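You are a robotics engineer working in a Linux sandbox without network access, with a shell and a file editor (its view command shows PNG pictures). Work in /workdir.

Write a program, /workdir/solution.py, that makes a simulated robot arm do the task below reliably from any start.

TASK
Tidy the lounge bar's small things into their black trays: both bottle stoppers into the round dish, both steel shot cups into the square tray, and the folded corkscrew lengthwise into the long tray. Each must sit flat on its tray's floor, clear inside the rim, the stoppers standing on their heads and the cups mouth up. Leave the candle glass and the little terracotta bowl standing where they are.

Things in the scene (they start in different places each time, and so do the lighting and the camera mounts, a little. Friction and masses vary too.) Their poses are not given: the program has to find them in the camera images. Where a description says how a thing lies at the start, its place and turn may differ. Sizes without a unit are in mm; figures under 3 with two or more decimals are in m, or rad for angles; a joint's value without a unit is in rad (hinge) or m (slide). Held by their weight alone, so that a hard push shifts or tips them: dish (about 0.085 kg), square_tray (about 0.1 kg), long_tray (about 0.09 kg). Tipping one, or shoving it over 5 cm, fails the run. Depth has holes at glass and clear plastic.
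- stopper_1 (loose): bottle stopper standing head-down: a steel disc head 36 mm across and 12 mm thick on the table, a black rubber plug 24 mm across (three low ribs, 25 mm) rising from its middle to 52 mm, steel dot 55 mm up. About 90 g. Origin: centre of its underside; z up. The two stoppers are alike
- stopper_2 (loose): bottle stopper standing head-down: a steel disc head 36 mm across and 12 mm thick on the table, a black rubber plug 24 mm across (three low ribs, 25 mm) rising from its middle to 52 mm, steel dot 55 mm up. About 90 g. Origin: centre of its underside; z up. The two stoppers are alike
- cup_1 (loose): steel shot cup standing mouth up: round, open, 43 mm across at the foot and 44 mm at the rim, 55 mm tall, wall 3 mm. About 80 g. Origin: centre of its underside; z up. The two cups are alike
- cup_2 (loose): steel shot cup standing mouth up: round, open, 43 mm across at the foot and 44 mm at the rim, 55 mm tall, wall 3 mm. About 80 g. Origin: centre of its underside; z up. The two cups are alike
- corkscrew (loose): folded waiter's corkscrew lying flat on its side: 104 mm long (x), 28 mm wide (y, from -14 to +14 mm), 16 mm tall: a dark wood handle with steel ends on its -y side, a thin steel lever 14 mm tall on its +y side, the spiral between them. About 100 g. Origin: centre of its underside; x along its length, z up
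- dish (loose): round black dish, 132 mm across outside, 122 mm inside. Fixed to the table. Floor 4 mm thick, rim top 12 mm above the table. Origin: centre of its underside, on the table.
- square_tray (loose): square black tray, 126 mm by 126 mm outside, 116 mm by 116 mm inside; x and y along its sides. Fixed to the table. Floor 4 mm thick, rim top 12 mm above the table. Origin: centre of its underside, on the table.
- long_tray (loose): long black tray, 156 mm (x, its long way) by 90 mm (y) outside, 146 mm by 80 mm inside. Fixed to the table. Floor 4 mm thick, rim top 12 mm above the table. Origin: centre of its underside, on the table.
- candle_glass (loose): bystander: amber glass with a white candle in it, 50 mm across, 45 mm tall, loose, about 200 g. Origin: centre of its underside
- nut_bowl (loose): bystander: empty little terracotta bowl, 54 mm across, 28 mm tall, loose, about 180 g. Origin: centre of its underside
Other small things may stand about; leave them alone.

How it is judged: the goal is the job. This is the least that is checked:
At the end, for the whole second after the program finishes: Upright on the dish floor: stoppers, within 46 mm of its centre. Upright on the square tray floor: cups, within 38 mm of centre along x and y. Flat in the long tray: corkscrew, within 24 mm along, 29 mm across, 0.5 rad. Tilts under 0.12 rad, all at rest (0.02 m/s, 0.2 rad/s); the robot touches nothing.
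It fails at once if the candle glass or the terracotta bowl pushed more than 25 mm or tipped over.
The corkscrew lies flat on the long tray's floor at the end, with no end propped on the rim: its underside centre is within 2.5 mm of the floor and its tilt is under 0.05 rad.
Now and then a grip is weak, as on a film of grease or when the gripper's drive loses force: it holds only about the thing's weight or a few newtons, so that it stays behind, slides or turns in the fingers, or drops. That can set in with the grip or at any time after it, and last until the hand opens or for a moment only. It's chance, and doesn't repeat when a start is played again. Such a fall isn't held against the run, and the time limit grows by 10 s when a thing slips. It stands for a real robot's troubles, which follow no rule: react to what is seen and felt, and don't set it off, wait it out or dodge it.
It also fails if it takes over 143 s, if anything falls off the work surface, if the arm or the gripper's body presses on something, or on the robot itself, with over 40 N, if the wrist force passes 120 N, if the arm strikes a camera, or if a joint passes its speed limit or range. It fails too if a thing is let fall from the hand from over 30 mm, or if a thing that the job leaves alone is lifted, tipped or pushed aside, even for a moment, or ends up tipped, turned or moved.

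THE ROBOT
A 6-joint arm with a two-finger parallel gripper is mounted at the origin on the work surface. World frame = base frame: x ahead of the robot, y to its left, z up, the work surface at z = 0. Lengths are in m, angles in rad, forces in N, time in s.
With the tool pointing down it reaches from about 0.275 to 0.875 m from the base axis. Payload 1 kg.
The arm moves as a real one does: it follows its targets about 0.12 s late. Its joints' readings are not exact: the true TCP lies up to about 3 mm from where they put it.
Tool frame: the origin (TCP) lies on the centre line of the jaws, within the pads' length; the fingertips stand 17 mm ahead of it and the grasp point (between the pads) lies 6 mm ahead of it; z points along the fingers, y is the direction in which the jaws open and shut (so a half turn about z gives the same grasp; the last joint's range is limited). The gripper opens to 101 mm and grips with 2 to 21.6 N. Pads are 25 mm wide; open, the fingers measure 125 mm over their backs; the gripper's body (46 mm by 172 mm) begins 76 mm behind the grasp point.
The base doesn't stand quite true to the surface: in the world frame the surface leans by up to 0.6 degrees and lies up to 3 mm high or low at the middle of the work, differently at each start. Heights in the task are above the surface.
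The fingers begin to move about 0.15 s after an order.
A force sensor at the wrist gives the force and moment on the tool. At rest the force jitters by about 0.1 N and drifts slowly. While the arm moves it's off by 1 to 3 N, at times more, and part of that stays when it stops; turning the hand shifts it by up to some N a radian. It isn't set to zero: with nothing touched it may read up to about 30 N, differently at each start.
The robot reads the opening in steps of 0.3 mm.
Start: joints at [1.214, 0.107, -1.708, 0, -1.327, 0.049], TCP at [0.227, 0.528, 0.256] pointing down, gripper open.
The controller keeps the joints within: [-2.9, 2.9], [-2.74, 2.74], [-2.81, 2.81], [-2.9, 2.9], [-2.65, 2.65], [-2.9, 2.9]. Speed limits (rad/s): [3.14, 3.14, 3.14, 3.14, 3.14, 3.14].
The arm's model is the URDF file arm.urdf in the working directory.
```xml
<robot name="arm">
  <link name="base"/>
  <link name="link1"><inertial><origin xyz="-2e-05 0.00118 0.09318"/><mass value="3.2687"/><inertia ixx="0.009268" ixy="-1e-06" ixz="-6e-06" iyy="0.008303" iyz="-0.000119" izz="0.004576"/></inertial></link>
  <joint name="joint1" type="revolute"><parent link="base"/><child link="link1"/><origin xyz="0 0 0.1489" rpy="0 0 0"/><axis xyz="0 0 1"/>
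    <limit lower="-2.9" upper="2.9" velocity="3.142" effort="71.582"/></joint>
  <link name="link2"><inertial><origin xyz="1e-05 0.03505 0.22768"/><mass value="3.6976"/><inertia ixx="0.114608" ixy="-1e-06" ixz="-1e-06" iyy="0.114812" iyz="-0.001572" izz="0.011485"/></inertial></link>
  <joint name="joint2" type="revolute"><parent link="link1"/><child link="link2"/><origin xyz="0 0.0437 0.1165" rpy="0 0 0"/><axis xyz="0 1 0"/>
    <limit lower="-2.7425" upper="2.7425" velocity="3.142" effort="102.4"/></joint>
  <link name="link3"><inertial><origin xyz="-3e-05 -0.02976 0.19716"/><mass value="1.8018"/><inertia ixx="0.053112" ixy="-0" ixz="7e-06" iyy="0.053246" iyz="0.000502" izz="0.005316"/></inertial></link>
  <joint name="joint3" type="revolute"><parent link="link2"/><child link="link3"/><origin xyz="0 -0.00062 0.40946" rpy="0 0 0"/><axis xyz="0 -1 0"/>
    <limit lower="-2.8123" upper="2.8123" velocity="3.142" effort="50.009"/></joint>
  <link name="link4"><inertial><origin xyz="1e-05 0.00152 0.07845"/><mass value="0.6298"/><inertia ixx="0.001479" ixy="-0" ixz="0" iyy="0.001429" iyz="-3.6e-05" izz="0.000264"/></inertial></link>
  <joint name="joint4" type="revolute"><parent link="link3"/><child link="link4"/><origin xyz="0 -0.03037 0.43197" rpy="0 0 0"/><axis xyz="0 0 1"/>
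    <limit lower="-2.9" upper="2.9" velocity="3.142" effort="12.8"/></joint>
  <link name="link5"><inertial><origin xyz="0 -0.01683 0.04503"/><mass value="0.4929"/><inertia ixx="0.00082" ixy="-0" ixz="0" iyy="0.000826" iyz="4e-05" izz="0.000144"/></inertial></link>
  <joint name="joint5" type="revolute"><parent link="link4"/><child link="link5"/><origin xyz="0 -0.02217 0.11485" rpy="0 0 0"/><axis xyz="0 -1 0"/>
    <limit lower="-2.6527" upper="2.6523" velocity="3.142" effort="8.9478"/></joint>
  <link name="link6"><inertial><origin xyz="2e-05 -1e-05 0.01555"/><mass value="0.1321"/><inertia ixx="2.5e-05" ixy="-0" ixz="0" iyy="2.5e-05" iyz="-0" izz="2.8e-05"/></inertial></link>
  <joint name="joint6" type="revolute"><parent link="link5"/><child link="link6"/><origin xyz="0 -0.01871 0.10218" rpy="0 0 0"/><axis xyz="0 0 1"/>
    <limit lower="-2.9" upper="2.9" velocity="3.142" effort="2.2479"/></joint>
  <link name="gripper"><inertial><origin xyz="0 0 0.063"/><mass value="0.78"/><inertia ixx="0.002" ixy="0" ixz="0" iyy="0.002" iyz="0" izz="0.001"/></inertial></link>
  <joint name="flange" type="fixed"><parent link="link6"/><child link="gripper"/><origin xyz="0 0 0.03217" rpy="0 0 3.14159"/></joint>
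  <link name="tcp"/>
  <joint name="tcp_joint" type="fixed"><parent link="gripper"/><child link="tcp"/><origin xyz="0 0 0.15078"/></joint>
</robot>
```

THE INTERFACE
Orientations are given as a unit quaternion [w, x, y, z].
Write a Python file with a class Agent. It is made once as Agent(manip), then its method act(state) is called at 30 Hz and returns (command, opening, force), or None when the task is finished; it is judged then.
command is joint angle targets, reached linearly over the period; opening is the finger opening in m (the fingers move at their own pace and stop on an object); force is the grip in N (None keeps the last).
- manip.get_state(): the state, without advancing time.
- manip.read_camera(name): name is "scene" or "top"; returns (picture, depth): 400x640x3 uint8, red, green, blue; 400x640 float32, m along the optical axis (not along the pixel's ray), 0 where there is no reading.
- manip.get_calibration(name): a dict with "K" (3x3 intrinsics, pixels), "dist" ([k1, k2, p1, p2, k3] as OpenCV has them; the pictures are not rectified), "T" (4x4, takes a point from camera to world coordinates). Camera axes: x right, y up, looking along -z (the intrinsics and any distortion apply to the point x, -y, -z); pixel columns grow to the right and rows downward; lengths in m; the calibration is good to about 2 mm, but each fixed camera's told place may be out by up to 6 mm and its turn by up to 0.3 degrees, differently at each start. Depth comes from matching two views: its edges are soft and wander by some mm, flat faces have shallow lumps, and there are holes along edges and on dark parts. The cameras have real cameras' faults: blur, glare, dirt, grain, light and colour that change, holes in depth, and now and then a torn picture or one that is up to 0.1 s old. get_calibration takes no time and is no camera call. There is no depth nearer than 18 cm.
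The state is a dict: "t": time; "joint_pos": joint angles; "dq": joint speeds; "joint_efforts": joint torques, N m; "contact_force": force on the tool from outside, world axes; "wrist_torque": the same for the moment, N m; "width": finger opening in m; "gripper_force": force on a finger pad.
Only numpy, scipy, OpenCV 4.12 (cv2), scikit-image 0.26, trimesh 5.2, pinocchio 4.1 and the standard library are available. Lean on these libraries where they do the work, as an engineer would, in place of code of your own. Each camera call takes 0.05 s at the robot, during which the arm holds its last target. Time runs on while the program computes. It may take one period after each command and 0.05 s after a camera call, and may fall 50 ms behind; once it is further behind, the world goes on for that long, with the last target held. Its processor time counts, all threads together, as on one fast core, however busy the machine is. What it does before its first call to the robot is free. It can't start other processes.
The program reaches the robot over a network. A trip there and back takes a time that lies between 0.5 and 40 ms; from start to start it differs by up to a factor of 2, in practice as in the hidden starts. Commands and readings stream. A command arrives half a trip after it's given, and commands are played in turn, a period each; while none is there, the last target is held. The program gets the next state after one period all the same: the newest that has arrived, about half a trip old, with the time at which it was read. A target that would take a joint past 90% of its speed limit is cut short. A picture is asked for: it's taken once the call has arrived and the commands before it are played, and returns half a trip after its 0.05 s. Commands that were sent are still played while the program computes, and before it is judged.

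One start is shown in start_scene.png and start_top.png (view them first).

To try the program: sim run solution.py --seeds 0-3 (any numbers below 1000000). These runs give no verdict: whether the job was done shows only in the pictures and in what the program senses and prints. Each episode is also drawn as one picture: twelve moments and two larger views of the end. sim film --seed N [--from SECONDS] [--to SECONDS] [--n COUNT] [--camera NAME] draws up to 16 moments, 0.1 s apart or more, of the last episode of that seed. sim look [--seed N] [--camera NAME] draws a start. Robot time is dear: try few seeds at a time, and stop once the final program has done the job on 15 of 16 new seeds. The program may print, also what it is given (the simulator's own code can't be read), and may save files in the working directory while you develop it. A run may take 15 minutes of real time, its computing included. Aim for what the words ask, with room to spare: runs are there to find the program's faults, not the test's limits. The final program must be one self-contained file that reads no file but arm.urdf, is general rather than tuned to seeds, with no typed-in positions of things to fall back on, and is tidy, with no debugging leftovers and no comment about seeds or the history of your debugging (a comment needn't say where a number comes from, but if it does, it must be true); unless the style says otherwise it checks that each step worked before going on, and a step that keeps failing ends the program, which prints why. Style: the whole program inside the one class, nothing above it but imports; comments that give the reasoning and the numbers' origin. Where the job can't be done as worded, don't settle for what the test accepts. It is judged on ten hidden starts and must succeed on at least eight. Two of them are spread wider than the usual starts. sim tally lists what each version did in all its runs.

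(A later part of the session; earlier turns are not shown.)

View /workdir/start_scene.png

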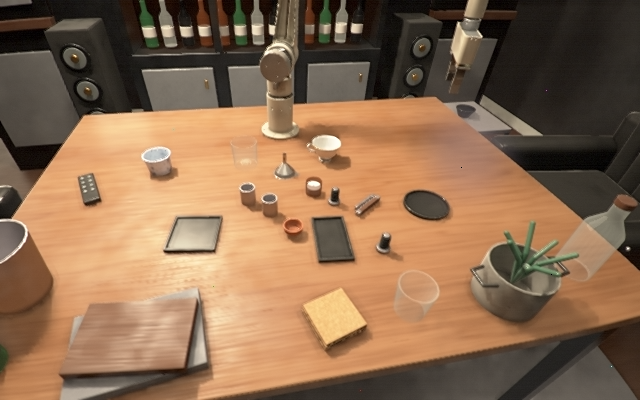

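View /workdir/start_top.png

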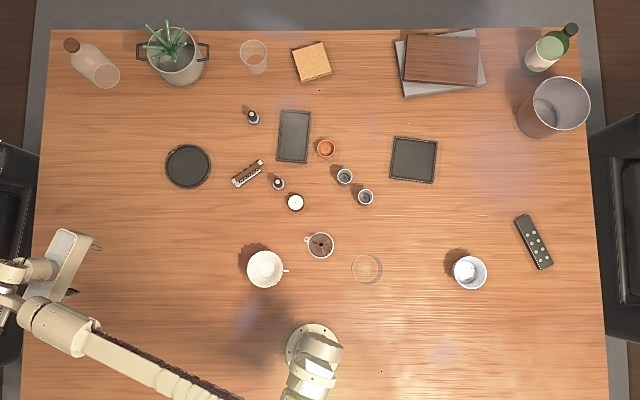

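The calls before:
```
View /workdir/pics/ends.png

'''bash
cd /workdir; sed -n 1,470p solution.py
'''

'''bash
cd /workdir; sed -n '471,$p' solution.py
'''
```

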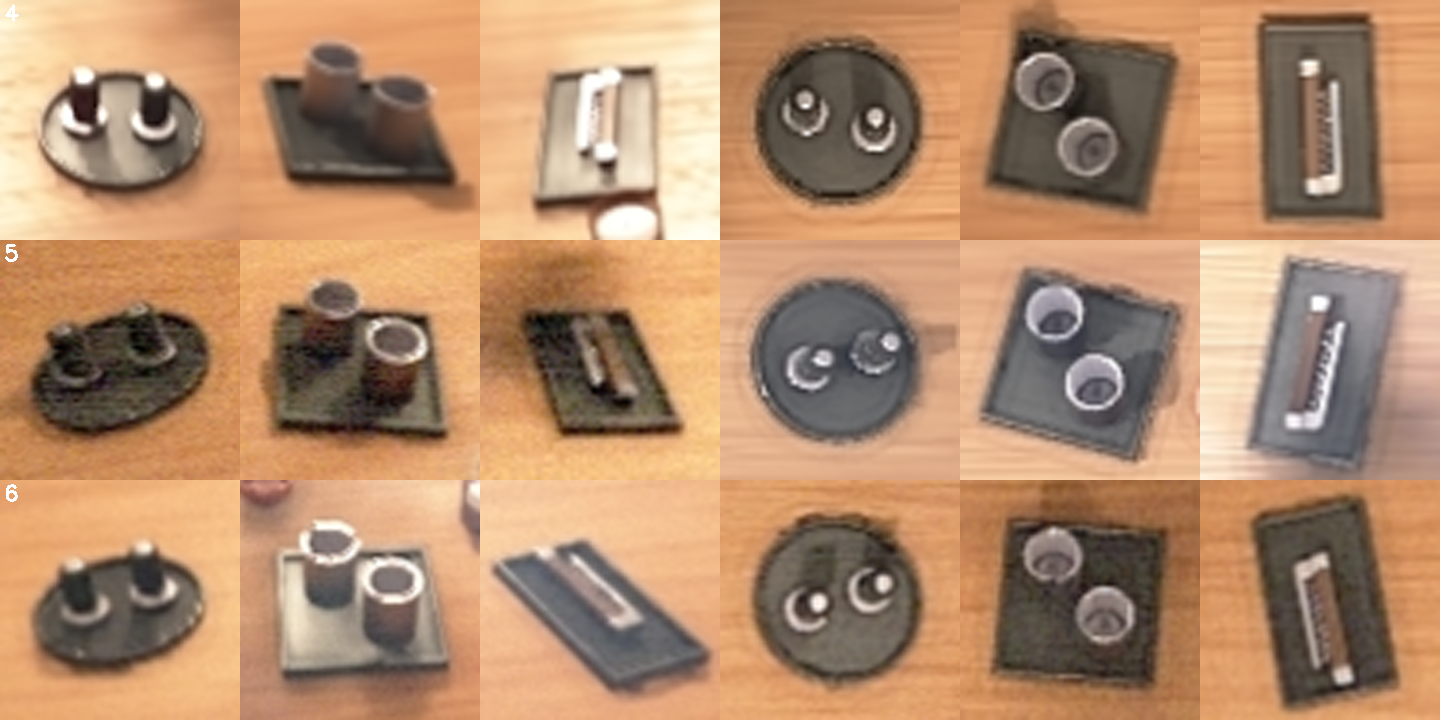

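```text
from collections import deque
from itertools import pairwise, product
from types import SimpleNamespace

import cv2
import numpy as np
import pinocchio as pin
from scipy.optimize import least_squares
from scipy.spatial import KDTree
from scipy.special import ndtr


class Agent:
    """Puts the stoppers, the cups and the corkscrew into their trays.

    Each round the arm swings out of view, both depth cameras are merged into a height
    map, and one thing that is not yet home is moved. Nothing is assumed about how the
    last round went, so whatever slipped is simply found and taken again. Only depth is
    used: glare turns the black trays pale, and the steel mirrors the table.

    Everything is planned in the table frame: the world as the scene camera sees it,
    levelled so that z is the height above the surface. The robot's place in that frame
    comes from looking at its hand. A pose is (x, y, z, yaw, tilt) of the grasp point; the
    jaws shut at right angles to the yaw direction and tilt turns the hand about their
    axis. Units are m, rad, N and s. Steps that take time are generators that yield once
    per control period.
    """

    class Retry(Exception):
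        """A step went wrong in a way that a new look and a new try can mend."""

    class Stop(Exception):
        """The job cannot go on."""

    DT = 1 / 30

    # Sizes from the task. Half sizes are of the outline seen from above; grip is the width
    # between the pads. grip_z puts the fingertips 10 mm over a rim or a stopper's head and
    # the pads above the centre of mass, or 3 mm over the table for the flat corkscrew.
    # hang is how far under the grasp point a thing can reach if it slides or swings down.
    KINDS = {
        "stopper": SimpleNamespace(count=2, tray="dish", half=(0.018, 0.018), round=True,
                                   grip=0.025, grip_z=0.033, hang=0.066),
        "cup": SimpleNamespace(count=2, tray="square tray", half=(0.022, 0.022), round=True,
                               grip=0.044, grip_z=0.033, hang=0.066),
        "corkscrew": SimpleNamespace(count=1, tray="long tray", half=(0.052, 0.014), round=False,
                                     grip=0.028, grip_z=0.014, hang=0.056),
    }
    TRAYS = {
        "dish": SimpleNamespace(half=(0.066, 0.066), round=True),
        "square tray": SimpleNamespace(half=(0.063, 0.063), round=False),
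        "long tray": SimpleNamespace(half=(0.078, 0.045), round=False),
    }
    FLOOR, RIM, WALL = 0.004, 0.012, 0.005
    TALL = 0.055  # cups and stoppers alike

    # The hand, from the task, measured from the grasp point.
    GRASP_AHEAD, TIP, BODY_BACK = 0.006, 0.011, 0.076
    FLANGE_BACK = 0.1508 + GRASP_AHEAD  # from the URDF
    PAD_HALF, FINGER, BODY_HALF = 0.0125, 0.012, (0.023, 0.086)
    GRIP = 20.0  # near the gripper's most: steel, wood and rubber all bear it

    # The map spans the arm's reach ahead of the base, in cells a little finer than a pixel.
    CELL, ORIGIN, SHAPE = 0.002, np.array([0.10, -0.70]), (400, 700)
    CEILING = 0.21  # the parked hand stays above this, and so out of the map
    BLUR = 0.003  # depth edges are smeared over about one pixel, which is 3 mm

    def __init__(self, manip):
        self.manip = manip
        self.model = pin.buildModelFromUrdf("arm.urdf")
        self.data = self.model.createData()
        self.tcp = self.model.getFrameId("tcp")
        self.grid = self.ORIGIN + self.CELL * np.moveaxis(np.indices(self.SHAPE), 0, -1)
        self.skins = self._make_skins()
        self.templates = self._make_templates()
        self.cameras = {name: self._make_camera(name) for name in ("scene", "top")}
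        self.base = pin.SE3.Identity()  # the robot's base in the table frame
        self.trays = {}                 # name: (x, y, yaw)
        self.obstacles = None           # map of heights to keep clear of
        self.bystanders = None          # map of the cells taken by things to leave alone
        self.set_down = []              # where things were let go of in good order
        self.state = self.q = self.pose = self.home = None
        self.opening, self.force = 0.1, self.GRIP
        self.holding = False
        self.forces = deque(maxlen=15)
        self.job = self._run()

    def act(self, state):
        self.state = state
        self.forces.append(np.array(state["contact_force"]))
        try:
            next(self.job)
        except StopIteration:
            return None
        return self.q.copy(), self.opening, self.force

    # ------------------------------------------------------------------ the job

    def _run(self):
        self.q = np.array(self.state["joint_pos"])
        try:
            yield from self._tidy()
            print("Done: all five things are seen in their trays.")
        except (self.Stop, self.Retry) as why:
            print(f"Stopped: {why}.")

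    def _tidy(self):
        tries = dict.fromkeys(self.KINDS, 0)
        while True:
            things = yield from self._survey()
            left = [thing for thing in things if not self._is_done(thing)]
            if not left:
                return
            if self.pose is None:
                self.pose = self._pose_of(self.q)
                self.home = self.pose.copy()
                yield from self._show_hand(np.mean([t.at[:2] for t in things], axis=0))
            plan = self._choose(left)
            kind = plan.thing.kind
            tries[kind] += 1
            # Four spare tries: more slips than chance is likely to bring on one kind.
            if tries[kind] > self.KINDS[kind].count + 4:
                raise self.Stop(f"a {kind} is still not home after {tries[kind] - 1} tries")
            try:
                yield from self._pick(plan)
                yield from self._place(plan)
            except self.Retry as why:
                print(f"{self.state['t']:.1f} s, {kind}: {why}; looking again.")
            self.holding = False
            yield from self._park()

    def _survey(self):
        """Looks until all trays and all five things are seen; a dropped one may still roll."""
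        for _ in range(4):
            try:
                return self._look()
            except self.Retry as why:
                reason = str(why)
                print(f"{self.state['t']:.1f} s: {reason}.")
                yield from self._wait(0.5)
        raise self.Stop(reason)

    def _is_done(self, thing):
        """Whether it stands in its tray, clear of the rim by twice the 2 mm that we see to."""
        kind = self.KINDS[thing.kind]
        tray = self.trays[kind.tray]
        cells = self.grid[self._near(thing.at, 0.06)]
        cells = cells[self._outline(kind, thing.at, cells) < 0]
        edge = self._outline(self.TRAYS[kind.tray], tray, cells).max()
        if thing.rest != "upright" or edge > -self.WALL - 0.004:
            return False
        if kind.round:
            # One that fell in may lean on the rim or on its twin, which is hard to see, or
            # leave its twin no room. So it counts only where one was set down.
            return any(np.linalg.norm(thing.at[:2] - xy) < 0.008 for xy in self.set_down)
        return abs(np.sin(thing.at[2] - tray[2])) < 0.2

    def _show_hand(self, xy):
        """Turns a corner of the hand to the scene camera, so that three faces fix its place."""
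        yaw = self._bearing(self.cameras["scene"].T[:2, 3] - xy) + np.pi / 4
        yield from self._travel(np.r_[xy, 0.15, yaw, 0])
        if not (yield from self._find_hand()):
            raise self.Stop("the hand is not seen where its joints put it")

    def _pick(self, plan):
        kind = self.KINDS[plan.thing.kind]
        self.opening, self.force = plan.opening, self.GRIP
        yield from self._travel(self._at_height(plan.grasp, 0.11))
        # The joints' errors change with the arm's shape, so the hand is found anew here.
        # If it is hidden, the last fix is still good to about 3 mm.
        yield from self._find_hand()
        if (yield from self._move(plan.grasp, 0.06, guard=6.0)):
            raise self.Retry("the fingers met something on the way down")
        yield from self._wait(0.15)
        yield from self._set_jaws(0.0)
        width = self.state["width"]
        if abs(width - kind.grip) > 0.006:
            yield from self._set_jaws(plan.opening)
            raise self.Retry(f"the jaws stopped at {width * 1000:.0f} mm")
        self.holding = True
        near = self._near(plan.thing.at, 0.07)
        self.obstacles[near] *= ~self._covers(plan.thing, self.grid[near])

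    def _place(self, plan):
        kind = self.KINDS[plan.thing.kind]
        floor = plan.drop[2]
        yield from self._travel(self._at_height(plan.drop, floor + 0.04), load=kind)
        yield from self._wait(0.15)
        # Heights are known to about 2 mm; the last 5 mm are felt for. The first guard is
        # above the 3 N that motion can put on the sensor.
        touched = yield from self._move(self._at_height(plan.drop, floor + 0.005), 0.04, guard=4.0)
        if touched:
            # It hangs low or askew. In a light grip the floor pushes it straight.
            print(f"{self.state['t']:.1f} s, {plan.thing.kind}: it touched down early.")
            self.force = 3.0
            yield from self._wait(0.3)
        # Even a grip that barely bears a thing passes on twice its weight, 1.6 N or more,
        # at the floor. Sliding through the light grip takes up to about 6 N.
        touched = yield from self._move(self._at_height(plan.drop, floor - 0.007), 0.01,
                                        guard=8.0 if touched else 1.5, steady=True)
        if not touched:
            print(f"{self.state['t']:.1f} s, {plan.thing.kind}: no floor was felt.")
        yield from self._wait(0.15)
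        self.holding = False
        yield from self._set_jaws(plan.release)
        if self.state["width"] < plan.release - 0.004:
            raise self.Retry("the jaws did not open fully")
        self.set_down.append(plan.drop[:2])

    def _park(self):
        """Rises and swings to the start pose or its mirror image, out of both cameras' way."""
        yield from self._move(self._at_height(self.pose, max(self.pose[2], 0.11)), 0.13)
        home = self.home.copy()
        home[1] = np.copysign(home[1], self.pose[1])
        home[3:] = self._bearing(home), 0
        yield from self._travel(home)
        yield from self._wait(0.1)

    # ----------------------------------------------------------------- geometry

    @staticmethod
    def _bearing(v):
        return np.arctan2(v[1], v[0])

    @staticmethod
    def _heading(angle):
        return np.array([np.cos(angle), np.sin(angle)])

    @staticmethod
    def _at_height(pose, z):
        return np.r_[pose[:2], z, pose[3:]]

    @staticmethod
    def _local(at, points):
        """Points in the frame of something that lies at (x, y, yaw)."""
        c, s = np.cos(at[2]), np.sin(at[2])
        return (points - at[:2]) @ np.array([[c, -s], [s, c]])

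    def _outline(self, shape, at, points):
        """Distance of points from a round or oblong outline, negative inside."""
        p = self._local(np.asarray(at), points)
        if shape.round:
            return np.linalg.norm(p, axis=-1) - shape.half[0]
        return (np.abs(p) - shape.half).max(axis=-1)

    def _covers(self, thing, points):
        """Which points belong to a thing, with 10 mm to spare for its smeared edge."""
        shape = self.KINDS[thing.kind]
        if thing.rest == "lying":
            shape = SimpleNamespace(half=(self.TALL / 2, shape.half[1]), round=False)
        return self._outline(shape, thing.at, points) < 0.010

    def _floor(self, xy):
        """The height of what a thing at xy rests on: the table, or a tray's floor."""
        return self.FLOOR * any(self._outline(self.TRAYS[name], at, xy) < 0
                                for name, at in self.trays.items())

    def _cell(self, xy):
        """Row and column in the map; points beyond it fall on its border."""
        index = np.rint((xy - self.ORIGIN) / self.CELL).astype(int)
        return tuple(np.clip(index, 0, np.array(self.SHAPE) - 1).T)

    def _near(self, at, radius):
        """The square of the map around a place."""
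        low, high = self._cell(at[:2] - radius), self._cell(at[:2] + radius)
        return slice(low[0], high[0] + 1), slice(low[1], high[1] + 1)

    # ------------------------------------------------------------------ cameras

    def _make_camera(self, name):
        cal = self.manip.get_calibration(name)
        K, dist = np.array(cal["K"], float), np.array(cal["dist"], float)
        project = K @ np.diag([1.0, -1.0, -1.0])
        row, column = np.indices((400, 640))
        return SimpleNamespace(
            name=name, T=np.array(cal["T"], float), project=project, depth=None, heights=None,
            rays=np.dstack([column, row, np.ones_like(row)]) @ np.linalg.inv(project).T,
            maps=cv2.initUndistortRectifyMap(K, dist, None, K, (640, 400), cv2.CV_32FC1))

    def _shoot(self, camera, count):
        """Takes rectified depth, NaN in holes. The median removes grain, tears and old frames."""
        stack = np.sort([self.manip.read_camera(camera.name)[1] for _ in range(count)], axis=0)
        holes = np.minimum((stack == 0).sum(axis=0), count - 1)
        middle = np.stack([holes + count - 1, holes + count]) // 2
        depth = np.take_along_axis(stack, middle, axis=0).mean(axis=0)
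        depth[depth == 0] = np.nan
        camera.depth = cv2.remap(depth, *camera.maps, cv2.INTER_LINEAR, borderValue=np.nan)

    @staticmethod
    def _cloud(camera):
        return cv2.transform(camera.rays * camera.depth[..., None], camera.T[:3])

    def _surface(self, camera):
        """Points on real faces. Where depth jumps over 8 mm a pixel, it is an edge's smear."""
        return self._cloud(camera)[np.hypot(*np.gradient(camera.depth)) < 0.008]

    def _level(self, camera):
        """Fits the table, moves the camera so that it is z = 0, and returns that move."""
        p = self._cloud(camera)[::4, ::4].reshape(-1, 3)
        p = p[(np.abs(p[:, 2]) < 0.03) & (p[:, 0] > 0.3) & (np.hypot(p[:, 0], p[:, 1]) < 0.8)]
        A = np.c_[p[:, :2], np.ones(len(p))]
        a, b, c = least_squares(lambda x: A @ x - p[:, 2], [0, 0, np.median(p[:, 2])],
                                loss="cauchy", f_scale=0.002).x
        turn = pin.Quaternion.FromTwoVectors(np.array([-a, -b, 1]), np.array([0, 0, 1.0])).matrix()
        move = pin.SE3(turn, turn @ [0, 0, -c])
        camera.T = move.homogeneous @ camera.T
        return move

    def _heights(self, camera):
        """The height seen at each pixel. A hole beside something raised (an edge, the candle's
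        glass: up to 8 pixels) is as high as that; any other may be glass of any height."""
        z = self._cloud(camera)[..., 2].astype(np.float32)
        hole = np.isnan(z)
        beside = cv2.dilate(np.nan_to_num(z), np.ones((17, 17), np.uint8))
        z[hole] = np.where(beside > 0.025, beside, 0.3)[hole]
        return z

    def _slice(self, camera, z):
        """For each map cell, the height seen along the ray through that cell at height z."""
        cell_to_point = np.array([[0, self.CELL, self.ORIGIN[0]], [self.CELL, 0, self.ORIGIN[1]],
                                  [0, 0, z], [0, 0, 1]])
        warp = camera.project @ np.linalg.inv(camera.T)[:3] @ cell_to_point
        return cv2.warpPerspective(camera.heights, warp, self.SHAPE[::-1], borderValue=0.3,
                                   flags=cv2.INTER_LINEAR | cv2.WARP_INVERSE_MAP)

    def _carve(self):
        """Height map of what neither camera sees through and that is joined to the table."""
        levels = np.r_[np.arange(-0.003, 0.066, 0.003), np.linspace(0.07, self.CEILING, 10)]
        relief = np.zeros(self.SHAPE, np.float32)
        solid = np.ones(self.SHAPE, bool)
        for low, high in zip(levels.tolist(), levels[1:].tolist()):
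            seen = np.minimum(*(self._slice(camera, (low + high) / 2)
                                for camera in self.cameras.values()))
            borne = cv2.dilate(solid.view(np.uint8), np.ones((5, 5), np.uint8)).view(bool)
            solid = borne & (seen >= low)
            np.copyto(relief, np.minimum(seen, high), where=solid)
        return relief

    def _find_hand(self):
        """Shifts the base so that the gripper's body lies where the scene camera sees it.
        This cancels the camera's error (up to 10 mm) and the joints' (3 mm) together."""
        # The housing is a box with rounded corners; these sizes were fitted to depth
        # pictures of it. Its top is at the flange.
        half, corner, top = np.array([0.0215, 0.084]), 0.0117, -self.FLANGE_BACK

        def distance(p):
            q = np.abs(p[:, :2]) - half + corner
            side = np.linalg.norm(np.maximum(q, 0), axis=1) + np.minimum(q.max(axis=1), 0)
            return np.maximum(side - corner, top - p[:, 2])

        camera = self.cameras["scene"]
        for _ in range(3):
            yield from self._wait(0.3)
            self._shoot(camera, 3)
            hand = self._forward(np.array(self.manip.get_state()["joint_pos"]))
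            p = (self._surface(camera) - hand.translation) @ hand.rotation
            p = p[np.abs(p).max(axis=1) < 0.2]
            # Leave out the finger slides below the housing and the wrist on top of it.
            p = p[(distance(p) < 0.018) & (p[:, 2] < -self.BODY_BACK - 0.02)
                  & ((np.abs(p[:, 1]) > 0.035) | (p[:, 2] > top + 0.016))]
            if len(p) < 200:
                continue
            # The last three residuals hold still any direction that no visible face fixes.
            fit = least_squares(lambda d: np.r_[distance(p - d), 0.5 * d], np.zeros(3),
                                loss="soft_l1", f_scale=0.001)
            if np.mean(np.abs(fit.fun) < 0.002) > 0.7:
                shift = hand.rotation @ fit.x
                self.base = pin.SE3(np.eye(3), shift) * self.base
                self.pose[:3] += shift
                return True
        return False

    # ----------------------------------------------------------- finding things

    def _tray_profile(self, shape, at, points):
        """A tray's heights as the cameras see them, blurred."""
        edge = self._outline(shape, at, points)
        return (self.RIM * ndtr(-edge / self.BLUR)
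                - (self.RIM - self.FLOOR) * ndtr(-(edge + self.WALL) / self.BLUR))

    def _make_skins(self):
        """Points 1 mm apart on each kind of thing in each way it may rest. One that lies on
        its side has its top towards +x."""
        def lathe(*outline):
            line = np.vstack([np.linspace(a, b, int(np.hypot(*np.subtract(a, b))) + 1)
                              for a, b in zip(outline, outline[1:])])
            return np.array([(r * np.cos(a), r * np.sin(a), z) for r, z in line
                             for a in np.linspace(0, 2 * np.pi, int(2 * np.pi * r) + 1)]) / 1000

        def block(*spans):
            return np.mgrid[tuple(slice(a, b + 1) for a, b in spans)].reshape(3, -1).T / 1000

        def tipped(skin, angle):
            skin = (skin - (0, 0, self.TALL / 2)) @ pin.rpy.rotate("y", angle).T
            return skin - (0, 0, skin[:, 2].min())

        stopper = lathe((0, 0), (18, 0), (18, 12), (12, 12), (12, 52), (5, 52), (0, 55))
        cup = lathe((0, 0), (21.5, 0), (22, 55), (19, 55), (18.5, 3), (0, 3))
        # Handle, spiral and lever; what the task does not give is judged from the pictures.
        corkscrew = np.vstack([block((-52, 52), (-14, -2), (4, 15)), block((-32, 52), (-1, 10), (4, 8)),
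                               block((-34, 52), (11, 14), (4, 14))])
        return {
            ("stopper", "upright"): stopper,
            ("cup", "upright"): cup,
            ("corkscrew", "upright"): corkscrew,
            # With a rim 80 mm from its low end, it rises by 0.15 rad and its middle by 8 mm.
            ("corkscrew", "propped"): corkscrew @ pin.rpy.rotate("y", -0.15).T + (0, 0, 0.008),
            # It rests on its head's edge and its plug's end: 6 mm down in 40 is 0.15 rad.
            ("stopper", "lying"): tipped(stopper, np.pi / 2 + 0.15),
            ("cup", "lying"): tipped(cup, np.pi / 2),
            ("cup", "inverted"): tipped(cup, np.pi),
        }

    def _make_templates(self):
        """For each shape, a list of (yaw, height picture) with a border of bare table."""
        def window(radius):
            n = int(radius / self.CELL)
            return self.CELL * (np.moveaxis(np.indices((2 * n + 1, 2 * n + 1)), 0, -1) - n)

        templates = {}
        for name, shape in self.TRAYS.items():
            span = 1 if shape.round else 90 if shape.half[0] == shape.half[1] else 180
            points = window(np.hypot(*shape.half) + 0.015)
            templates[name] = [(yaw, self._ridges(self._tray_profile(shape, (0, 0, yaw), points)))
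                               for yaw in np.radians(np.arange(0, span, 6))]
        for (kind, rest), skin in self.skins.items():
            span = 1 if self.KINDS[kind].round and rest != "lying" else 360
            reach = int(np.linalg.norm(skin[:, :2], axis=1).max() / self.CELL) + 5
            templates[kind, rest] = []
            for yaw in np.radians(np.arange(0, span, 10)):
                cells = np.rint(self._local(np.r_[0, 0, -yaw], skin[:, :2]) / self.CELL) + reach
                sharp = np.zeros((2 * reach + 1,) * 2, np.float32)
                np.maximum.at(sharp, tuple(cells.astype(int).T), skin[:, 2])
                # The slanting views see only about half way down a cup's hollow.
                disc = cv2.getStructuringElement(cv2.MORPH_ELLIPSE, (21, 21))
                filled = cv2.morphologyEx(np.pad(sharp, 10), cv2.MORPH_CLOSE, disc)[10:-10, 10:-10]
                soft = cv2.GaussianBlur((sharp + filled) / 2, None, self.BLUR / self.CELL)
                templates[kind, rest].append((yaw, soft))
        return templates

    @staticmethod
    def _ridges(relief):
        """Keeps thin lines such as rims and drops the depth's broad lumps."""
        relief = relief.astype(np.float32)
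        return relief - cv2.GaussianBlur(relief, None, 5)

    def _is_low(self, relief):
        """The cells that are 6 mm or more from anything higher than a rim."""
        return cv2.dilate(relief, np.ones((7, 7), np.uint8)) < self.RIM + 0.004

    def _search_tray(self, name, relief):
        ridges = self._ridges(np.minimum(relief, self.RIM)) * self._is_low(relief)
        best = (-np.inf, None)
        for yaw, template in self.templates[name]:
            match = cv2.filter2D(ridges, -1, template) / np.sum(template ** 2)
            _, score, _, (column, row) = cv2.minMaxLoc(match)
            if score > best[0]:
                best = score, np.r_[self.grid[row, column], yaw]
        if best[0] < 0.45:
            raise self.Retry(f"the {name} is not seen")
        return best[1]

    def _fit_tray(self, name, guess, view):
        """A tray's x, y and yaw in one camera's view, and the share of its rim that shows."""
        shape, near = self.TRAYS[name], self._near(guess, 0.11)
        band = np.abs(self._outline(shape, guess, self.grid[near])) < 0.022
        use = band & self._is_low(view[near])
        points, z = self.grid[near][use], view[near][use]
        shown = use.sum() / band.sum()
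        if shown < 0.2:
```

```text
            return *guess, 0.01
        # The rim is thin, so the fit starts from the best of a grid of shifts.
        starts = [guess + (dx, dy, 0) for dx, dy in product(np.linspace(-0.018, 0.018, 7), repeat=2)]
        start = min(starts, key=lambda at: np.var(self._tray_profile(shape, at, points[::3]) - z[::3]))
        x, y, yaw, _ = least_squares(lambda v: self._tray_profile(shape, v[:3], points) + v[3] - z,
                                     np.r_[start, 0], x_scale=[1, 1, 15, 1], loss="soft_l1",
                                     f_scale=0.002, ftol=1e-5).x
        return x, y, 0.0 if shape.round else yaw, shown

    def _find_trays(self):
        """Finds the trays in each view, and by them lines the top camera up with the other."""
        views = {name: self._slice(camera, (self.FLOOR + self.RIM) / 2)
                 for name, camera in self.cameras.items()}
        guesses = self.trays
        if not guesses:
            guesses = {name: self._search_tray(name, views["top"]) for name in self.TRAYS}
        self.trays = {}  # should the fit fail, the next look searches afresh
        top, scene = (np.array([self._fit_tray(tray, at, views[name]) for tray, at in guesses.items()])
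                      for name in ("top", "scene"))
        # Half a rim may leave a direction open, so trust falls steeply with what is hidden.
        trust = np.array([top[:, 3:], scene[:, 3:]]) ** 4

        def moved(x):
            return np.c_[self._local(np.r_[0, 0, -x[2]], top[:, :2]), top[:, 2]] + x

        fit = least_squares(lambda x: ((moved(x) - scene[:, :3]) * trust.min(axis=0))[:, :2].ravel(),
                            np.zeros(3))
        if np.abs(fit.fun).max() > 0.005:
            raise self.Retry("the cameras disagree about the trays")
        move = pin.SE3(pin.rpy.rotate("z", fit.x[2]), np.r_[fit.x[:2], 0])
        self.cameras["top"].T = move.homogeneous @ self.cameras["top"].T
        both = (trust[0] * moved(fit.x) + trust[1] * scene[:, :3]) / trust.sum(axis=0)
        self.trays = dict(zip(guesses, both))

    def _candidates(self, kind, rest, relief, spots):
        """Rough matches of a shape in the map, which are cheap enough to try everywhere."""
        templates = [(yaw, t, cv2.dilate((t > 0.005).astype(np.float32), np.ones((7, 7), np.uint8)))
                     for yaw, t in self.templates[kind, rest]]
        reach = len(templates[0][1]) // 2
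        padded = np.pad(relief, reach)
        for rows, columns in spots:
            patch = padded[rows.start:rows.stop + 2 * reach, columns.start:columns.stop + 2 * reach]
            # Squared differences in height, scaled so that bare table gives 1.
            misfit = np.array([cv2.matchTemplate(patch, t, cv2.TM_SQDIFF, mask=mask) / np.sum(t ** 2)
                               for _, t, mask in templates])
            cells = self.grid[rows, columns]
            while misfit.min() < 0.55:
                turn, row, column = np.unravel_index(misfit.argmin(), misfit.shape)
                at = np.r_[cells[row, column], templates[turn][0]]
                # From above, a lying cup's two ends look alike.
                for flip in (0, np.pi) if rest == "lying" else (0,):
                    yield SimpleNamespace(kind=kind, rest=rest, at=at + (0, 0, flip),
                                          floor=self._floor(at[:2]), misfit=np.inf)
                misfit[:, np.linalg.norm(cells - at[:2], axis=-1) < 0.03] = np.inf

    def _compare(self, camera, skin):
        """Draws a skin as the camera would see it and slides it over what the camera did see.
        Returns the squared error, what bare table would give, and the best shift in x and y."""
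        eye, centre = camera.T[:3, 3], skin.mean(axis=0)
        project = camera.project @ camera.T[:3, :3].T
        pixels = (skin - eye) @ project.T
        pixels = pixels[:, :2] / pixels[:, 2:]
        low, high = pixels.min(axis=0).astype(int) - 3, pixels.max(axis=0).astype(int) + 5
        if np.any(low < 3) or np.any(high + 3 > (640, 400)):
            return 0, 0, np.zeros(2)
        fine = np.zeros(2 * (high - low)[::-1], np.float32)
        np.maximum.at(fine, tuple((2 * (pixels - low) + 1).astype(int).T[::-1]),
                      skin[:, 2].astype(np.float32))
        drawn = cv2.GaussianBlur(cv2.resize(fine, None, fx=0.5, fy=0.5), None, 1.0)
        window = slice(low[1] - 3, high[1] + 3), slice(low[0] - 3, high[0] + 3)
        seen = camera.heights[window]

        # Leave out what stands in front of the thing, and what shows behind its outline.
        rays = camera.rays[window] @ camera.T[:3, :3].T
        ground = (eye + rays * ((seen - eye[2]) / rays[..., 2])[..., None])[..., :2]
        sight = self._heading(self._bearing(eye - centre))
        own, nearness = skin[:, :2] @ sight, ground @ sight
        box = np.ones((3, 3), np.uint8)
        before, behind = (cv2.dilate(np.uint8(there & (seen > self.RIM)), box)[3:-3, 3:-3] > 0
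                          for there in (nearness > own.max() + 0.008, nearness < own.min() - 0.03))
        mask = cv2.dilate(np.float32(drawn > 0.005), box)
        mask[before | (behind & (seen[3:-3, 3:-3] > drawn))] = 0
        holes = np.isnan(camera.depth[window][3:-3, 3:-3])
        if np.mean((mask * holes)[drawn > 0.005]) > 0.5:
            return 1, 0, np.zeros(2)  # mostly holes: glass, which none of our things is
        mask[holes] = 0

        errors = cv2.matchTemplate(seen, drawn, cv2.TM_SQDIFF, mask=mask)
        row, column = np.add(np.unravel_index(errors[1:-1, 1:-1].argmin(), (5, 5)), 1)
        slide = np.array([column - 3, row - 3, 0.0])
        for axis, (a, b, c) in enumerate((errors[row, column - 1:column + 2],
                                          errors[row - 1:row + 2, column])):
            slide[axis] += np.clip((a - c) / max(2 * (a - 2 * b + c), 1e-9), -0.5, 0.5)  # parabola
        pixel = project @ (centre - eye)
        ray = np.linalg.solve(project, pixel / pixel[2] + slide)
        shift = eye + ray * (centre - eye)[2] / ray[2] - centre
        return errors[row, column], np.sum(mask * drawn ** 2), shift[:2]

    def _verify(self, thing):
        """Rates a candidate in both cameras and moves it to where they see it best."""
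        skin = self.skins[thing.kind, thing.rest]
        skin = skin @ pin.rpy.rotate("z", thing.at[2]).T + (*thing.at[:2], thing.floor)
        error, bare, shift = map(np.array, zip(*(self._compare(camera, skin)
                                                 for camera in self.cameras.values())))
        if bare.any():
            thing.misfit = error.sum() / bare.sum()
            thing.at[:2] += np.average(shift, axis=0, weights=bare / np.sqrt(np.abs(error) + 1e-9))
        return thing

    def _find_things(self, relief):
        """Matches every shape to every raised spot and hands the spots out, best fit first."""
        raised = cv2.medianBlur(relief, 3) > 0.008
        raised &= np.abs(np.linalg.norm(self.grid, axis=-1) - 0.575) < 0.3  # the arm's reach
        shapes = [(kind, "upright") for kind in self.KINDS]
        if self.bystanders is not None:
            raised &= ~self.bystanders
            shapes = list(self.skins)
        boxes = cv2.connectedComponentsWithStats(raised.view(np.uint8))[2][1:]
        # From a plug's cross-section up to all five things in one heap, in cells.
        spots = [(slice(row, row + rows), slice(column, column + columns))
                 for column, row, columns, rows, area in boxes if 80 < area < 3000]
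        found = [self._verify(thing) for shape in shapes
                 for thing in self._candidates(*shape, relief, spots)]
        things = []
        for thing in sorted(found, key=lambda t: t.misfit):
            wanted = sum(t.kind == thing.kind for t in things) < self.KINDS[thing.kind].count
            taken = any(self._covers(t, thing.at[:2]) for t in things)
            if wanted and not taken and thing.misfit < 0.35:
                things.append(thing)
        for name, kind in self.KINDS.items():
            if sum(t.kind == name for t in things) < kind.count:
                raise self.Retry(f"a {name} is not seen")
        return things

    def _straighten(self, thing, relief):
        """Improves on the templates' 10 degree steps for the corkscrew, by the smallest box
        around it; its moments would be skewed by the lever, which is shorter than the handle."""
        near = self._near(thing.at, 0.07)
        cells = self.grid[near][self._covers(thing, self.grid[near]) & (relief[near] > 0.006)]
        centre, size, angle = cv2.minAreaRect(cells.astype(np.float32))
        yaw = np.radians(angle) + (np.pi / 2 if size[0] < size[1] else 0)
        thing.at = np.r_[centre, yaw]

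    def _look(self):
        """Updates the trays and the obstacle map, and returns the five things."""
        first = self.bystanders is None
        for camera in self.cameras.values():
            self._shoot(camera, 7 if first else 5)
        if first:
            self._level(self.cameras["top"])
            self.base = self._level(self.cameras["scene"]) * self.base
        for camera in self.cameras.values():
            camera.heights = self._heights(camera)
        self._find_trays()

        # Carving loses thin walls and stems, so the points seen on them are put back.
        relief = self._carve()
        points = self._surface(self.cameras["scene"])
        points = points[(points[:, 2] > 0.018) & (points[:, 2] < self.CEILING)]
        np.maximum.at(relief, self._cell(points[:, :2]), points[:, 2])
        relief[[0, -1]] = relief[:, [0, -1]] = 0
        self.obstacles = np.where(relief > 0.007, relief + 0.003, 0)  # blur lowers thin tops
        for name, at in self.trays.items():
            near = self._near(at, 0.11)
            edge = self._outline(self.TRAYS[name], at, self.grid[near])
            rim = self.RIM * (np.abs(edge + self.WALL / 2) < self.WALL / 2)
            relief[near] -= self._tray_profile(self.TRAYS[name], at, self.grid[near])
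            self.obstacles[near] = np.maximum(self.obstacles[near] * (relief[near] > 0.007), rim)

        things = self._find_things(relief)
        for thing in things:
            thing.twin = next((t for t in things if t.kind == thing.kind and t is not thing), None)
            if not self.KINDS[thing.kind].round:
                self._straighten(thing, relief)
        if first:
            # Whatever else stands there at the start is never taken for one of ours later.
            others = cv2.medianBlur(relief, 3) > 0.008
            for thing in things:
                near = self._near(thing.at, 0.07)
                others[near] &= ~self._covers(thing, self.grid[near])
            others = cv2.morphologyEx(others.view(np.uint8), cv2.MORPH_OPEN, np.ones((3, 3), np.uint8))
            self.bystanders = cv2.dilate(others, np.ones((5, 5), np.uint8)).view(bool)
        return things

    # ----------------------------------------------------------------- planning

    def _slots(self, kind):
        """Places in a kind's tray. Opposite ones leave about equal gaps to the rim and
        between the twins: 16 and 18 mm for stoppers, 14 and 18 mm for cups on a diagonal."""
        at = self.trays[self.KINDS[kind].tray]
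        radius, count = {"stopper": (0.027, 12), "cup": (0.031, 4), "corkscrew": (0, 1)}[kind]
        return [at[:2] + radius * self._heading(at[2] + np.pi / 4 + 2 * np.pi * i / count)
                for i in range(count)]

    def _around(self, xy, thing):
        """The tops of all that stands within the hand's span of xy, but for the thing itself."""
        near = self._near(xy, 0.15)
        points = np.dstack([self.grid[near], self.obstacles[near]])[self.obstacles[near] > 0]
        return points[~self._covers(thing, points[:, :2])]

    def _clearance(self, pose, opening, points):
        """Least sideways gap between the hand, lowered straight to pose, and whatever
        reaches to within 2 mm under it. More than 20 mm is worth nothing."""
        p = self._local(pose[[0, 1, 3]], points[:, :2])
        turn = self._rotation(0, pose[4])
        gap = 0.02
        # The fingers with all between them, the body and the wrist; in slices if they lean.
        for half_x, half_y, front, back in (
                (self.PAD_HALF, opening / 2 + self.FINGER, self.TIP, -self.BODY_BACK),
                (*self.BODY_HALF, -self.BODY_BACK, -self.FLANGE_BACK),
                (0.05, 0.07, -self.FLANGE_BACK, -self.FLANGE_BACK - 0.18)):
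            for ends in pairwise(np.linspace(front, back, 13 if pose[4] else 2)):
                x, _, z = turn @ np.array(list(product((-half_x, half_x), (0,), ends))).T
                high = p[points[:, 2] > pose[2] + z.min() - 0.002]
                outside = np.abs(high - (x.mean(), 0)) - (np.ptp(x) / 2, half_y)
                gap = outside.max(axis=1).min(initial=gap)
        return gap

    def _facing(self, xy, yaw, period=np.pi):
        """The yaw, give or take whole periods, that leaves the last joint nearest its middle."""
        return yaw - period * np.round((yaw - self._bearing(xy)) / period)

    def _grasps(self, thing):
        """Yields (pose, cost); a cost is in m of clearance that it is worth giving up."""
        kind, xy, axis = self.KINDS[thing.kind], thing.at[:2], thing.at[2]
        if thing.rest == "lying":
            # The hand leans towards the thing's top, so that a quarter turn the other way
            # stands it up. Leaning pads reach 17 mm under the grasp point.
            xy = xy + (kind.grip_z - self.TALL / 2) * self._heading(axis)
            z = thing.floor + max(kind.half[0], 0.02)
            for side, lean in product((1, -1), np.radians([45, 35, 25, 55])):
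                yaw = self._facing(xy, axis + np.pi * (side < 0), 2 * np.pi)
                yield (np.r_[xy, z, yaw, side * lean],
                       0.001 * abs(yaw - self._bearing(xy)) + 0.01 * abs(lean - np.pi / 4))
        elif kind.round:
            tilts = (np.pi / 4, -np.pi / 4) if thing.rest == "inverted" else (0,)
            for turn, tilt in product(np.radians(np.arange(-90, 90, 10)), tilts):
                yield (np.r_[xy, thing.floor + kind.grip_z, self._bearing(xy) + turn, tilt],
                       0.001 * abs(turn))
        else:
            # Best by its middle, where its weight cannot turn it. If it lies on or inside a
            # rim that is in the way, the fingertips can stay just above the rim.
            low, high = thing.floor + kind.grip_z, self.RIM + self.TIP + 0.003
            levels = (low, high) if thing.floor or thing.rest == "propped" else (low,)
            for along, z in product(0.008 * np.arange(-3, 4), levels):
                yield (np.r_[xy + along * self._heading(axis), z, self._facing(xy, axis), 0],
                       0.3 * abs(along) + 0.007 * (z == high))

    def _drops(self, thing, grasp, slot):
        """Yields (pose, cost) for setting the thing down; the less the hand turns the better."""
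        kind = self.KINDS[thing.kind]
        z = thing.floor + kind.half[0] if thing.rest == "inverted" else self.FLOOR + kind.grip_z
        if kind.round:
            yaws = self._bearing(slot) + np.radians(np.arange(-135, 136, 15))
        else:
            yaws = self._facing(slot, self.trays[kind.tray][2]) + np.pi * np.arange(-1, 2)
        tilt = grasp[4] - np.sign(grasp[4]) * np.pi / 2
        off_centre = 0 if kind.round else (grasp[:2] - thing.at[:2]) @ self._heading(grasp[3])
        for yaw in yaws:
            yield (np.r_[slot + off_centre * self._heading(yaw), z, yaw, tilt],
                   0.002 * abs(yaw - grasp[3]))

    def _best_pose(self, options, opening, points, enough):
        """The reachable option with the most clearance for its cost, and that clearance."""
        rated = [(pose, self._clearance(pose, opening, points), cost) for pose, cost in options]
        for pose, gap, _ in sorted(rated, key=lambda r: r[2] - min(r[1], enough)):
            if self._can_reach(pose):
                return pose, gap
        return None, -np.inf

    def _plan(self, thing):
        kind = self.KINDS[thing.kind]
        grasp, room = self._best_pose(self._grasps(thing), kind.grip,
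                                      self._around(thing.at[:2], thing), 0.02 if kind.round else 0.012)
        if grasp is None:
            return None
        # The room beside the thing is shared between the two sides of each finger.
        opening = kind.grip + np.clip(room, 0.008, 0.02)

        # A cup on its mouth takes two quarter turns; the first lays it on the table.
        slot, space = self._free_spot() if thing.rest == "inverted" else self._best_slot(thing)
        release = kind.grip + 0.014  # the fingers then span 66 mm of the long tray's 80
        drop, gap = self._best_pose(self._drops(thing, grasp, slot), release,
                                    self._around(slot, thing), 0.02)
        if drop is None:
            return None
        return SimpleNamespace(thing=thing, grasp=grasp, opening=opening, drop=drop, release=release,
                               room=min(room, 3 * gap, 3 * space))

    def _free_spot(self):
        """The barest place in the middle of the arm's reach, and the gap a lying cup has there."""
        bare = self.CELL * cv2.distanceTransform(np.uint8(self.obstacles == 0), cv2.DIST_L2, 5)
        bare[np.any(np.abs(self.grid - (0.53, 0)) > (0.1, 0.3), axis=-1)] = 0
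        return self.grid.reshape(-1, 2)[bare.argmax()], bare.max() - 0.04

    def _best_slot(self, thing):
        """The place farthest from what is in the tray, and the gap it leaves. In an empty tray,
        one that the twin will neither have to be carried over nor hide from the camera."""
        kind = self.KINDS[thing.kind]
        tray, slots = self.trays[kind.tray][:2], np.array(self._slots(thing.kind))
        points = self._around(tray, thing)
        high = points[points[:, 2] > self.RIM + 0.001, :2]
        gaps = np.linalg.norm(slots[:, None] - high, axis=2).min(axis=1, initial=0.05) - kind.half[1]
        sight, coming = (self._heading(self._bearing(xy - tray)) for xy in
                         (self.cameras["scene"].T[:2, 3], (thing.twin or thing).at[:2]))
        best = np.argmax(gaps - 0.1 * (slots - tray) @ coming - 0.1 * np.abs((slots - tray) @ sight))
        return slots[best], gaps[best]

    def _choose(self, things):
        """Things with 12 mm of room go first, which frees the tight ones; shortest trip first."""
        plans = [plan for plan in map(self._plan, things) if plan and plan.room > 0.002]
        if not plans:
            raise self.Stop(f"no room or no reach to move a {things[0].kind} without a knock")
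        return max(plans, key=lambda p: (min(p.room, 0.012), -np.linalg.norm((p.drop - p.grasp)[:2])))

    # ------------------------------------------------------------------- moving

    @staticmethod
    def _rotation(yaw, tilt):
        """A positive tilt leans the hand's body towards the yaw direction."""
        return pin.rpy.rpyToMatrix(np.pi, float(tilt), float(yaw))

    def _forward(self, q):
        """The grasp point's frame in the table frame."""
        pin.framesForwardKinematics(self.model, self.data, q)
        return self.base * self.data.oMf[self.tcp] * pin.SE3(np.eye(3), np.r_[0, 0, self.GRASP_AHEAD])

    def _pose_of(self, q):
        hand = self._forward(q)
        _, tilt, yaw = pin.rpy.matrixToRpy(hand.rotation)
        return np.r_[hand.translation, yaw, tilt]

    def _inverse(self, pose, q):
        """Damped Newton steps from q; None if out of reach or within 0.05 rad of a limit."""
        goal = pin.SE3(self._rotation(*pose[3:]), pose[:3])
        goal = self.base.inverse() * goal * pin.SE3(np.eye(3), np.r_[0, 0, -self.GRASP_AHEAD])
        for _ in range(60):
            pin.framesForwardKinematics(self.model, self.data, q)
            error = pin.log6(self.data.oMf[self.tcp].actInv(goal)).vector
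            if np.abs(error).max() < 1e-5:
                return q if np.all(np.abs(q) < self.model.upperPositionLimit - 0.05) else None
            J = pin.computeFrameJacobian(self.model, self.data, q, self.tcp, pin.LOCAL)
            step = np.linalg.solve(J.T @ J + 1e-5 * np.eye(6), J.T @ error)
            q = q + step * min(1, 0.3 / np.abs(step).max())
        return None

    def _can_reach(self, pose):
        """Whether pose and the hover above it can be had with the wrist bent by 0.3 rad or
        more; a straight wrist would have to spin its other two joints."""
        bearing = self._bearing(pose)
        q = np.array([bearing, 0.3, -1.7, 0, -1.2, bearing - pose[3]])  # elbow up, as at the start
        for step in [np.r_[pose[:2], 0.13, pose[3], tilt] for tilt in np.linspace(0, pose[4], 5)] + [pose]:
            q = self._inverse(step, q)
            if q is None or q[4] > -0.3 or abs(q[5]) > 2.6:
                return False
        return True

    def _path(self, goal, share, bulge=0.0):
        """Poses at the given shares of the way to goal, on an arc about the base, which keeps
        within the ring that the arm reaches. bulge widens or narrows the arc's middle."""
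        start, end = (np.r_[np.hypot(*p[:2]), self._bearing(p), p[2:]] for p in (self.pose, goal))
        polar = start + np.outer(share, end - start)
        radius = polar[:, 0] + 4 * bulge * share * (1 - share)
        return np.c_[(radius * self._heading(polar[:, 1])).T, polar[:, 2:]]

    def _joint_path(self, poses):
        path = [self.q]
        for pose in poses:
            path.append(self._inverse(pose, path[-1]))
            if path[-1] is None:
                raise self.Stop("a move would leave the arm's reach")
        return np.array(path)

    def _travel(self, goal, load=None):
        """Rises, crosses and sinks to goal, clear of all that is on the way. It goes round
        tall things rather than over them, so that a drop is short and hits nothing."""
        # (radius about the grasp point, height needed over anything within it), each with
        # 12 mm or more to spare: for the fingers, for the body and for what is carried.
        needs = [(0.06, self.TIP + 0.015), (0.11, 0.03 - self.BODY_BACK)]
        if load:
            needs.append((load.half[0] + 0.012, load.hang))
        if max(abs(self.pose[4]), abs(goal[4])) > 0.1:
            needs += [(0.13, 0.0), (0.2, -0.04)]  # a leaning body reaches lower and wider
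        # With a load the speed peaks at 0.34 m/s, under the 0.5 m/s or so at which a dropped
        # cup has the energy to go over its own edge.
        speed = 0.18 if load else 0.55
        tall = self.obstacles > self.RIM
        cells, tops = self.grid[tall], self.obstacles[tall]
        routes = []
        for bulge in 0.03 * np.arange(-6, 7):
            xy = self._path(goal, np.linspace(0, 1, 60), bulge)[:, :2]
            radius = np.linalg.norm(xy, axis=1)
            if bulge and not 0.31 < radius.min() < radius.max() < 0.8:  # well within reach
                continue
            distance = KDTree(xy).query(cells, distance_upper_bound=max(needs)[0])[0]
            height = max(tops[distance < within].max(initial=self.RIM) + over for within, over in needs)
            length = np.linalg.norm(np.diff(xy, axis=0), axis=1).sum()
            routes.append((length + 4 * height, height, bulge))
        _, height, bulge = min(routes)
        if self.pose[2] < height:
            yield from self._move(self._at_height(self.pose, height), speed / 3)
        # The hand crosses upright: turning while it leans could straighten the wrist.
        above = self._at_height(goal, max(height, goal[2]))
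        if abs(self.pose[4]) > 0.1:
            yield from self._move(np.r_[self.pose[:4], 0], speed)
        yield from self._move(np.r_[above[:4], 0], speed, bulge)
        if goal[4]:
            yield from self._move(above, speed)
        if goal[2] < height - 0.01:
            yield from self._move(goal, speed / 3)

    def _move(self, goal, speed, bulge=0.0, guard=None, steady=False):
        """Moves at a mean speed, with least jerk unless steady. With a guard it stops and
        returns True once the upward force has grown by that much within half a second."""
        knots = np.linspace(0, 1, 41)
        poses = self._path(goal, knots, bulge)
        steps = np.linalg.norm(np.diff(poses[:, :3], axis=0), axis=1)
        turns = np.abs(np.diff(self._joint_path(poses)[1:], axis=0)).max(axis=1)
        # Least jerk peaks at 1.875 times the mean: 1.15 rad/s stays under 70% of the limit.
        # The root keeps the acceleration near 2 m/s^2 at most.
        clock = np.r_[0, np.cumsum(np.maximum(steps / speed, turns / 1.15) + 1e-6)]
        seconds = max(clock[-1], np.sqrt(3 * steps.sum()))
        share = np.linspace(0, 1, int(seconds / self.DT) + 2)[1:]
        if not steady:
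            share = share ** 3 * (10 - 15 * share + 6 * share ** 2)
        poses = self._path(goal, np.interp(share * clock[-1], clock, knots), bulge)
        for self.pose, self.q in zip(poses, self._joint_path(poses)[1:]):
            yield from self._wait(self.DT)
            if guard and self.forces[-1][2] - np.median([f[2] for f in self.forces][:8]) > guard:
                # The arm lags its targets: fall back to where it is, to take the load off.
                z = self._forward(np.array(self.state["joint_pos"])).translation[2]
                self.pose = self._at_height(self.pose, z)
                self.q = self._joint_path([self.pose])[-1]
                return True
        return False

    def _wait(self, seconds):
        """Lets time pass. Nothing we carry is thinner than 14 mm, however it turns in the jaws."""
        for _ in range(round(seconds / self.DT)):
            yield
            if self.holding and self.state["width"] < 0.010:
                raise self.Retry("it slipped out of the fingers")

    def _set_jaws(self, opening):
        """Waits out the fingers' delay of 0.15 s, then until they stand still."""
        self.opening = opening
        yield from self._wait(0.3)
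        for _ in range(15):
            before = self.state["width"]
            yield from self._wait(0.1)
            if abs(self.state["width"] - before) < 0.0005:
                return
```

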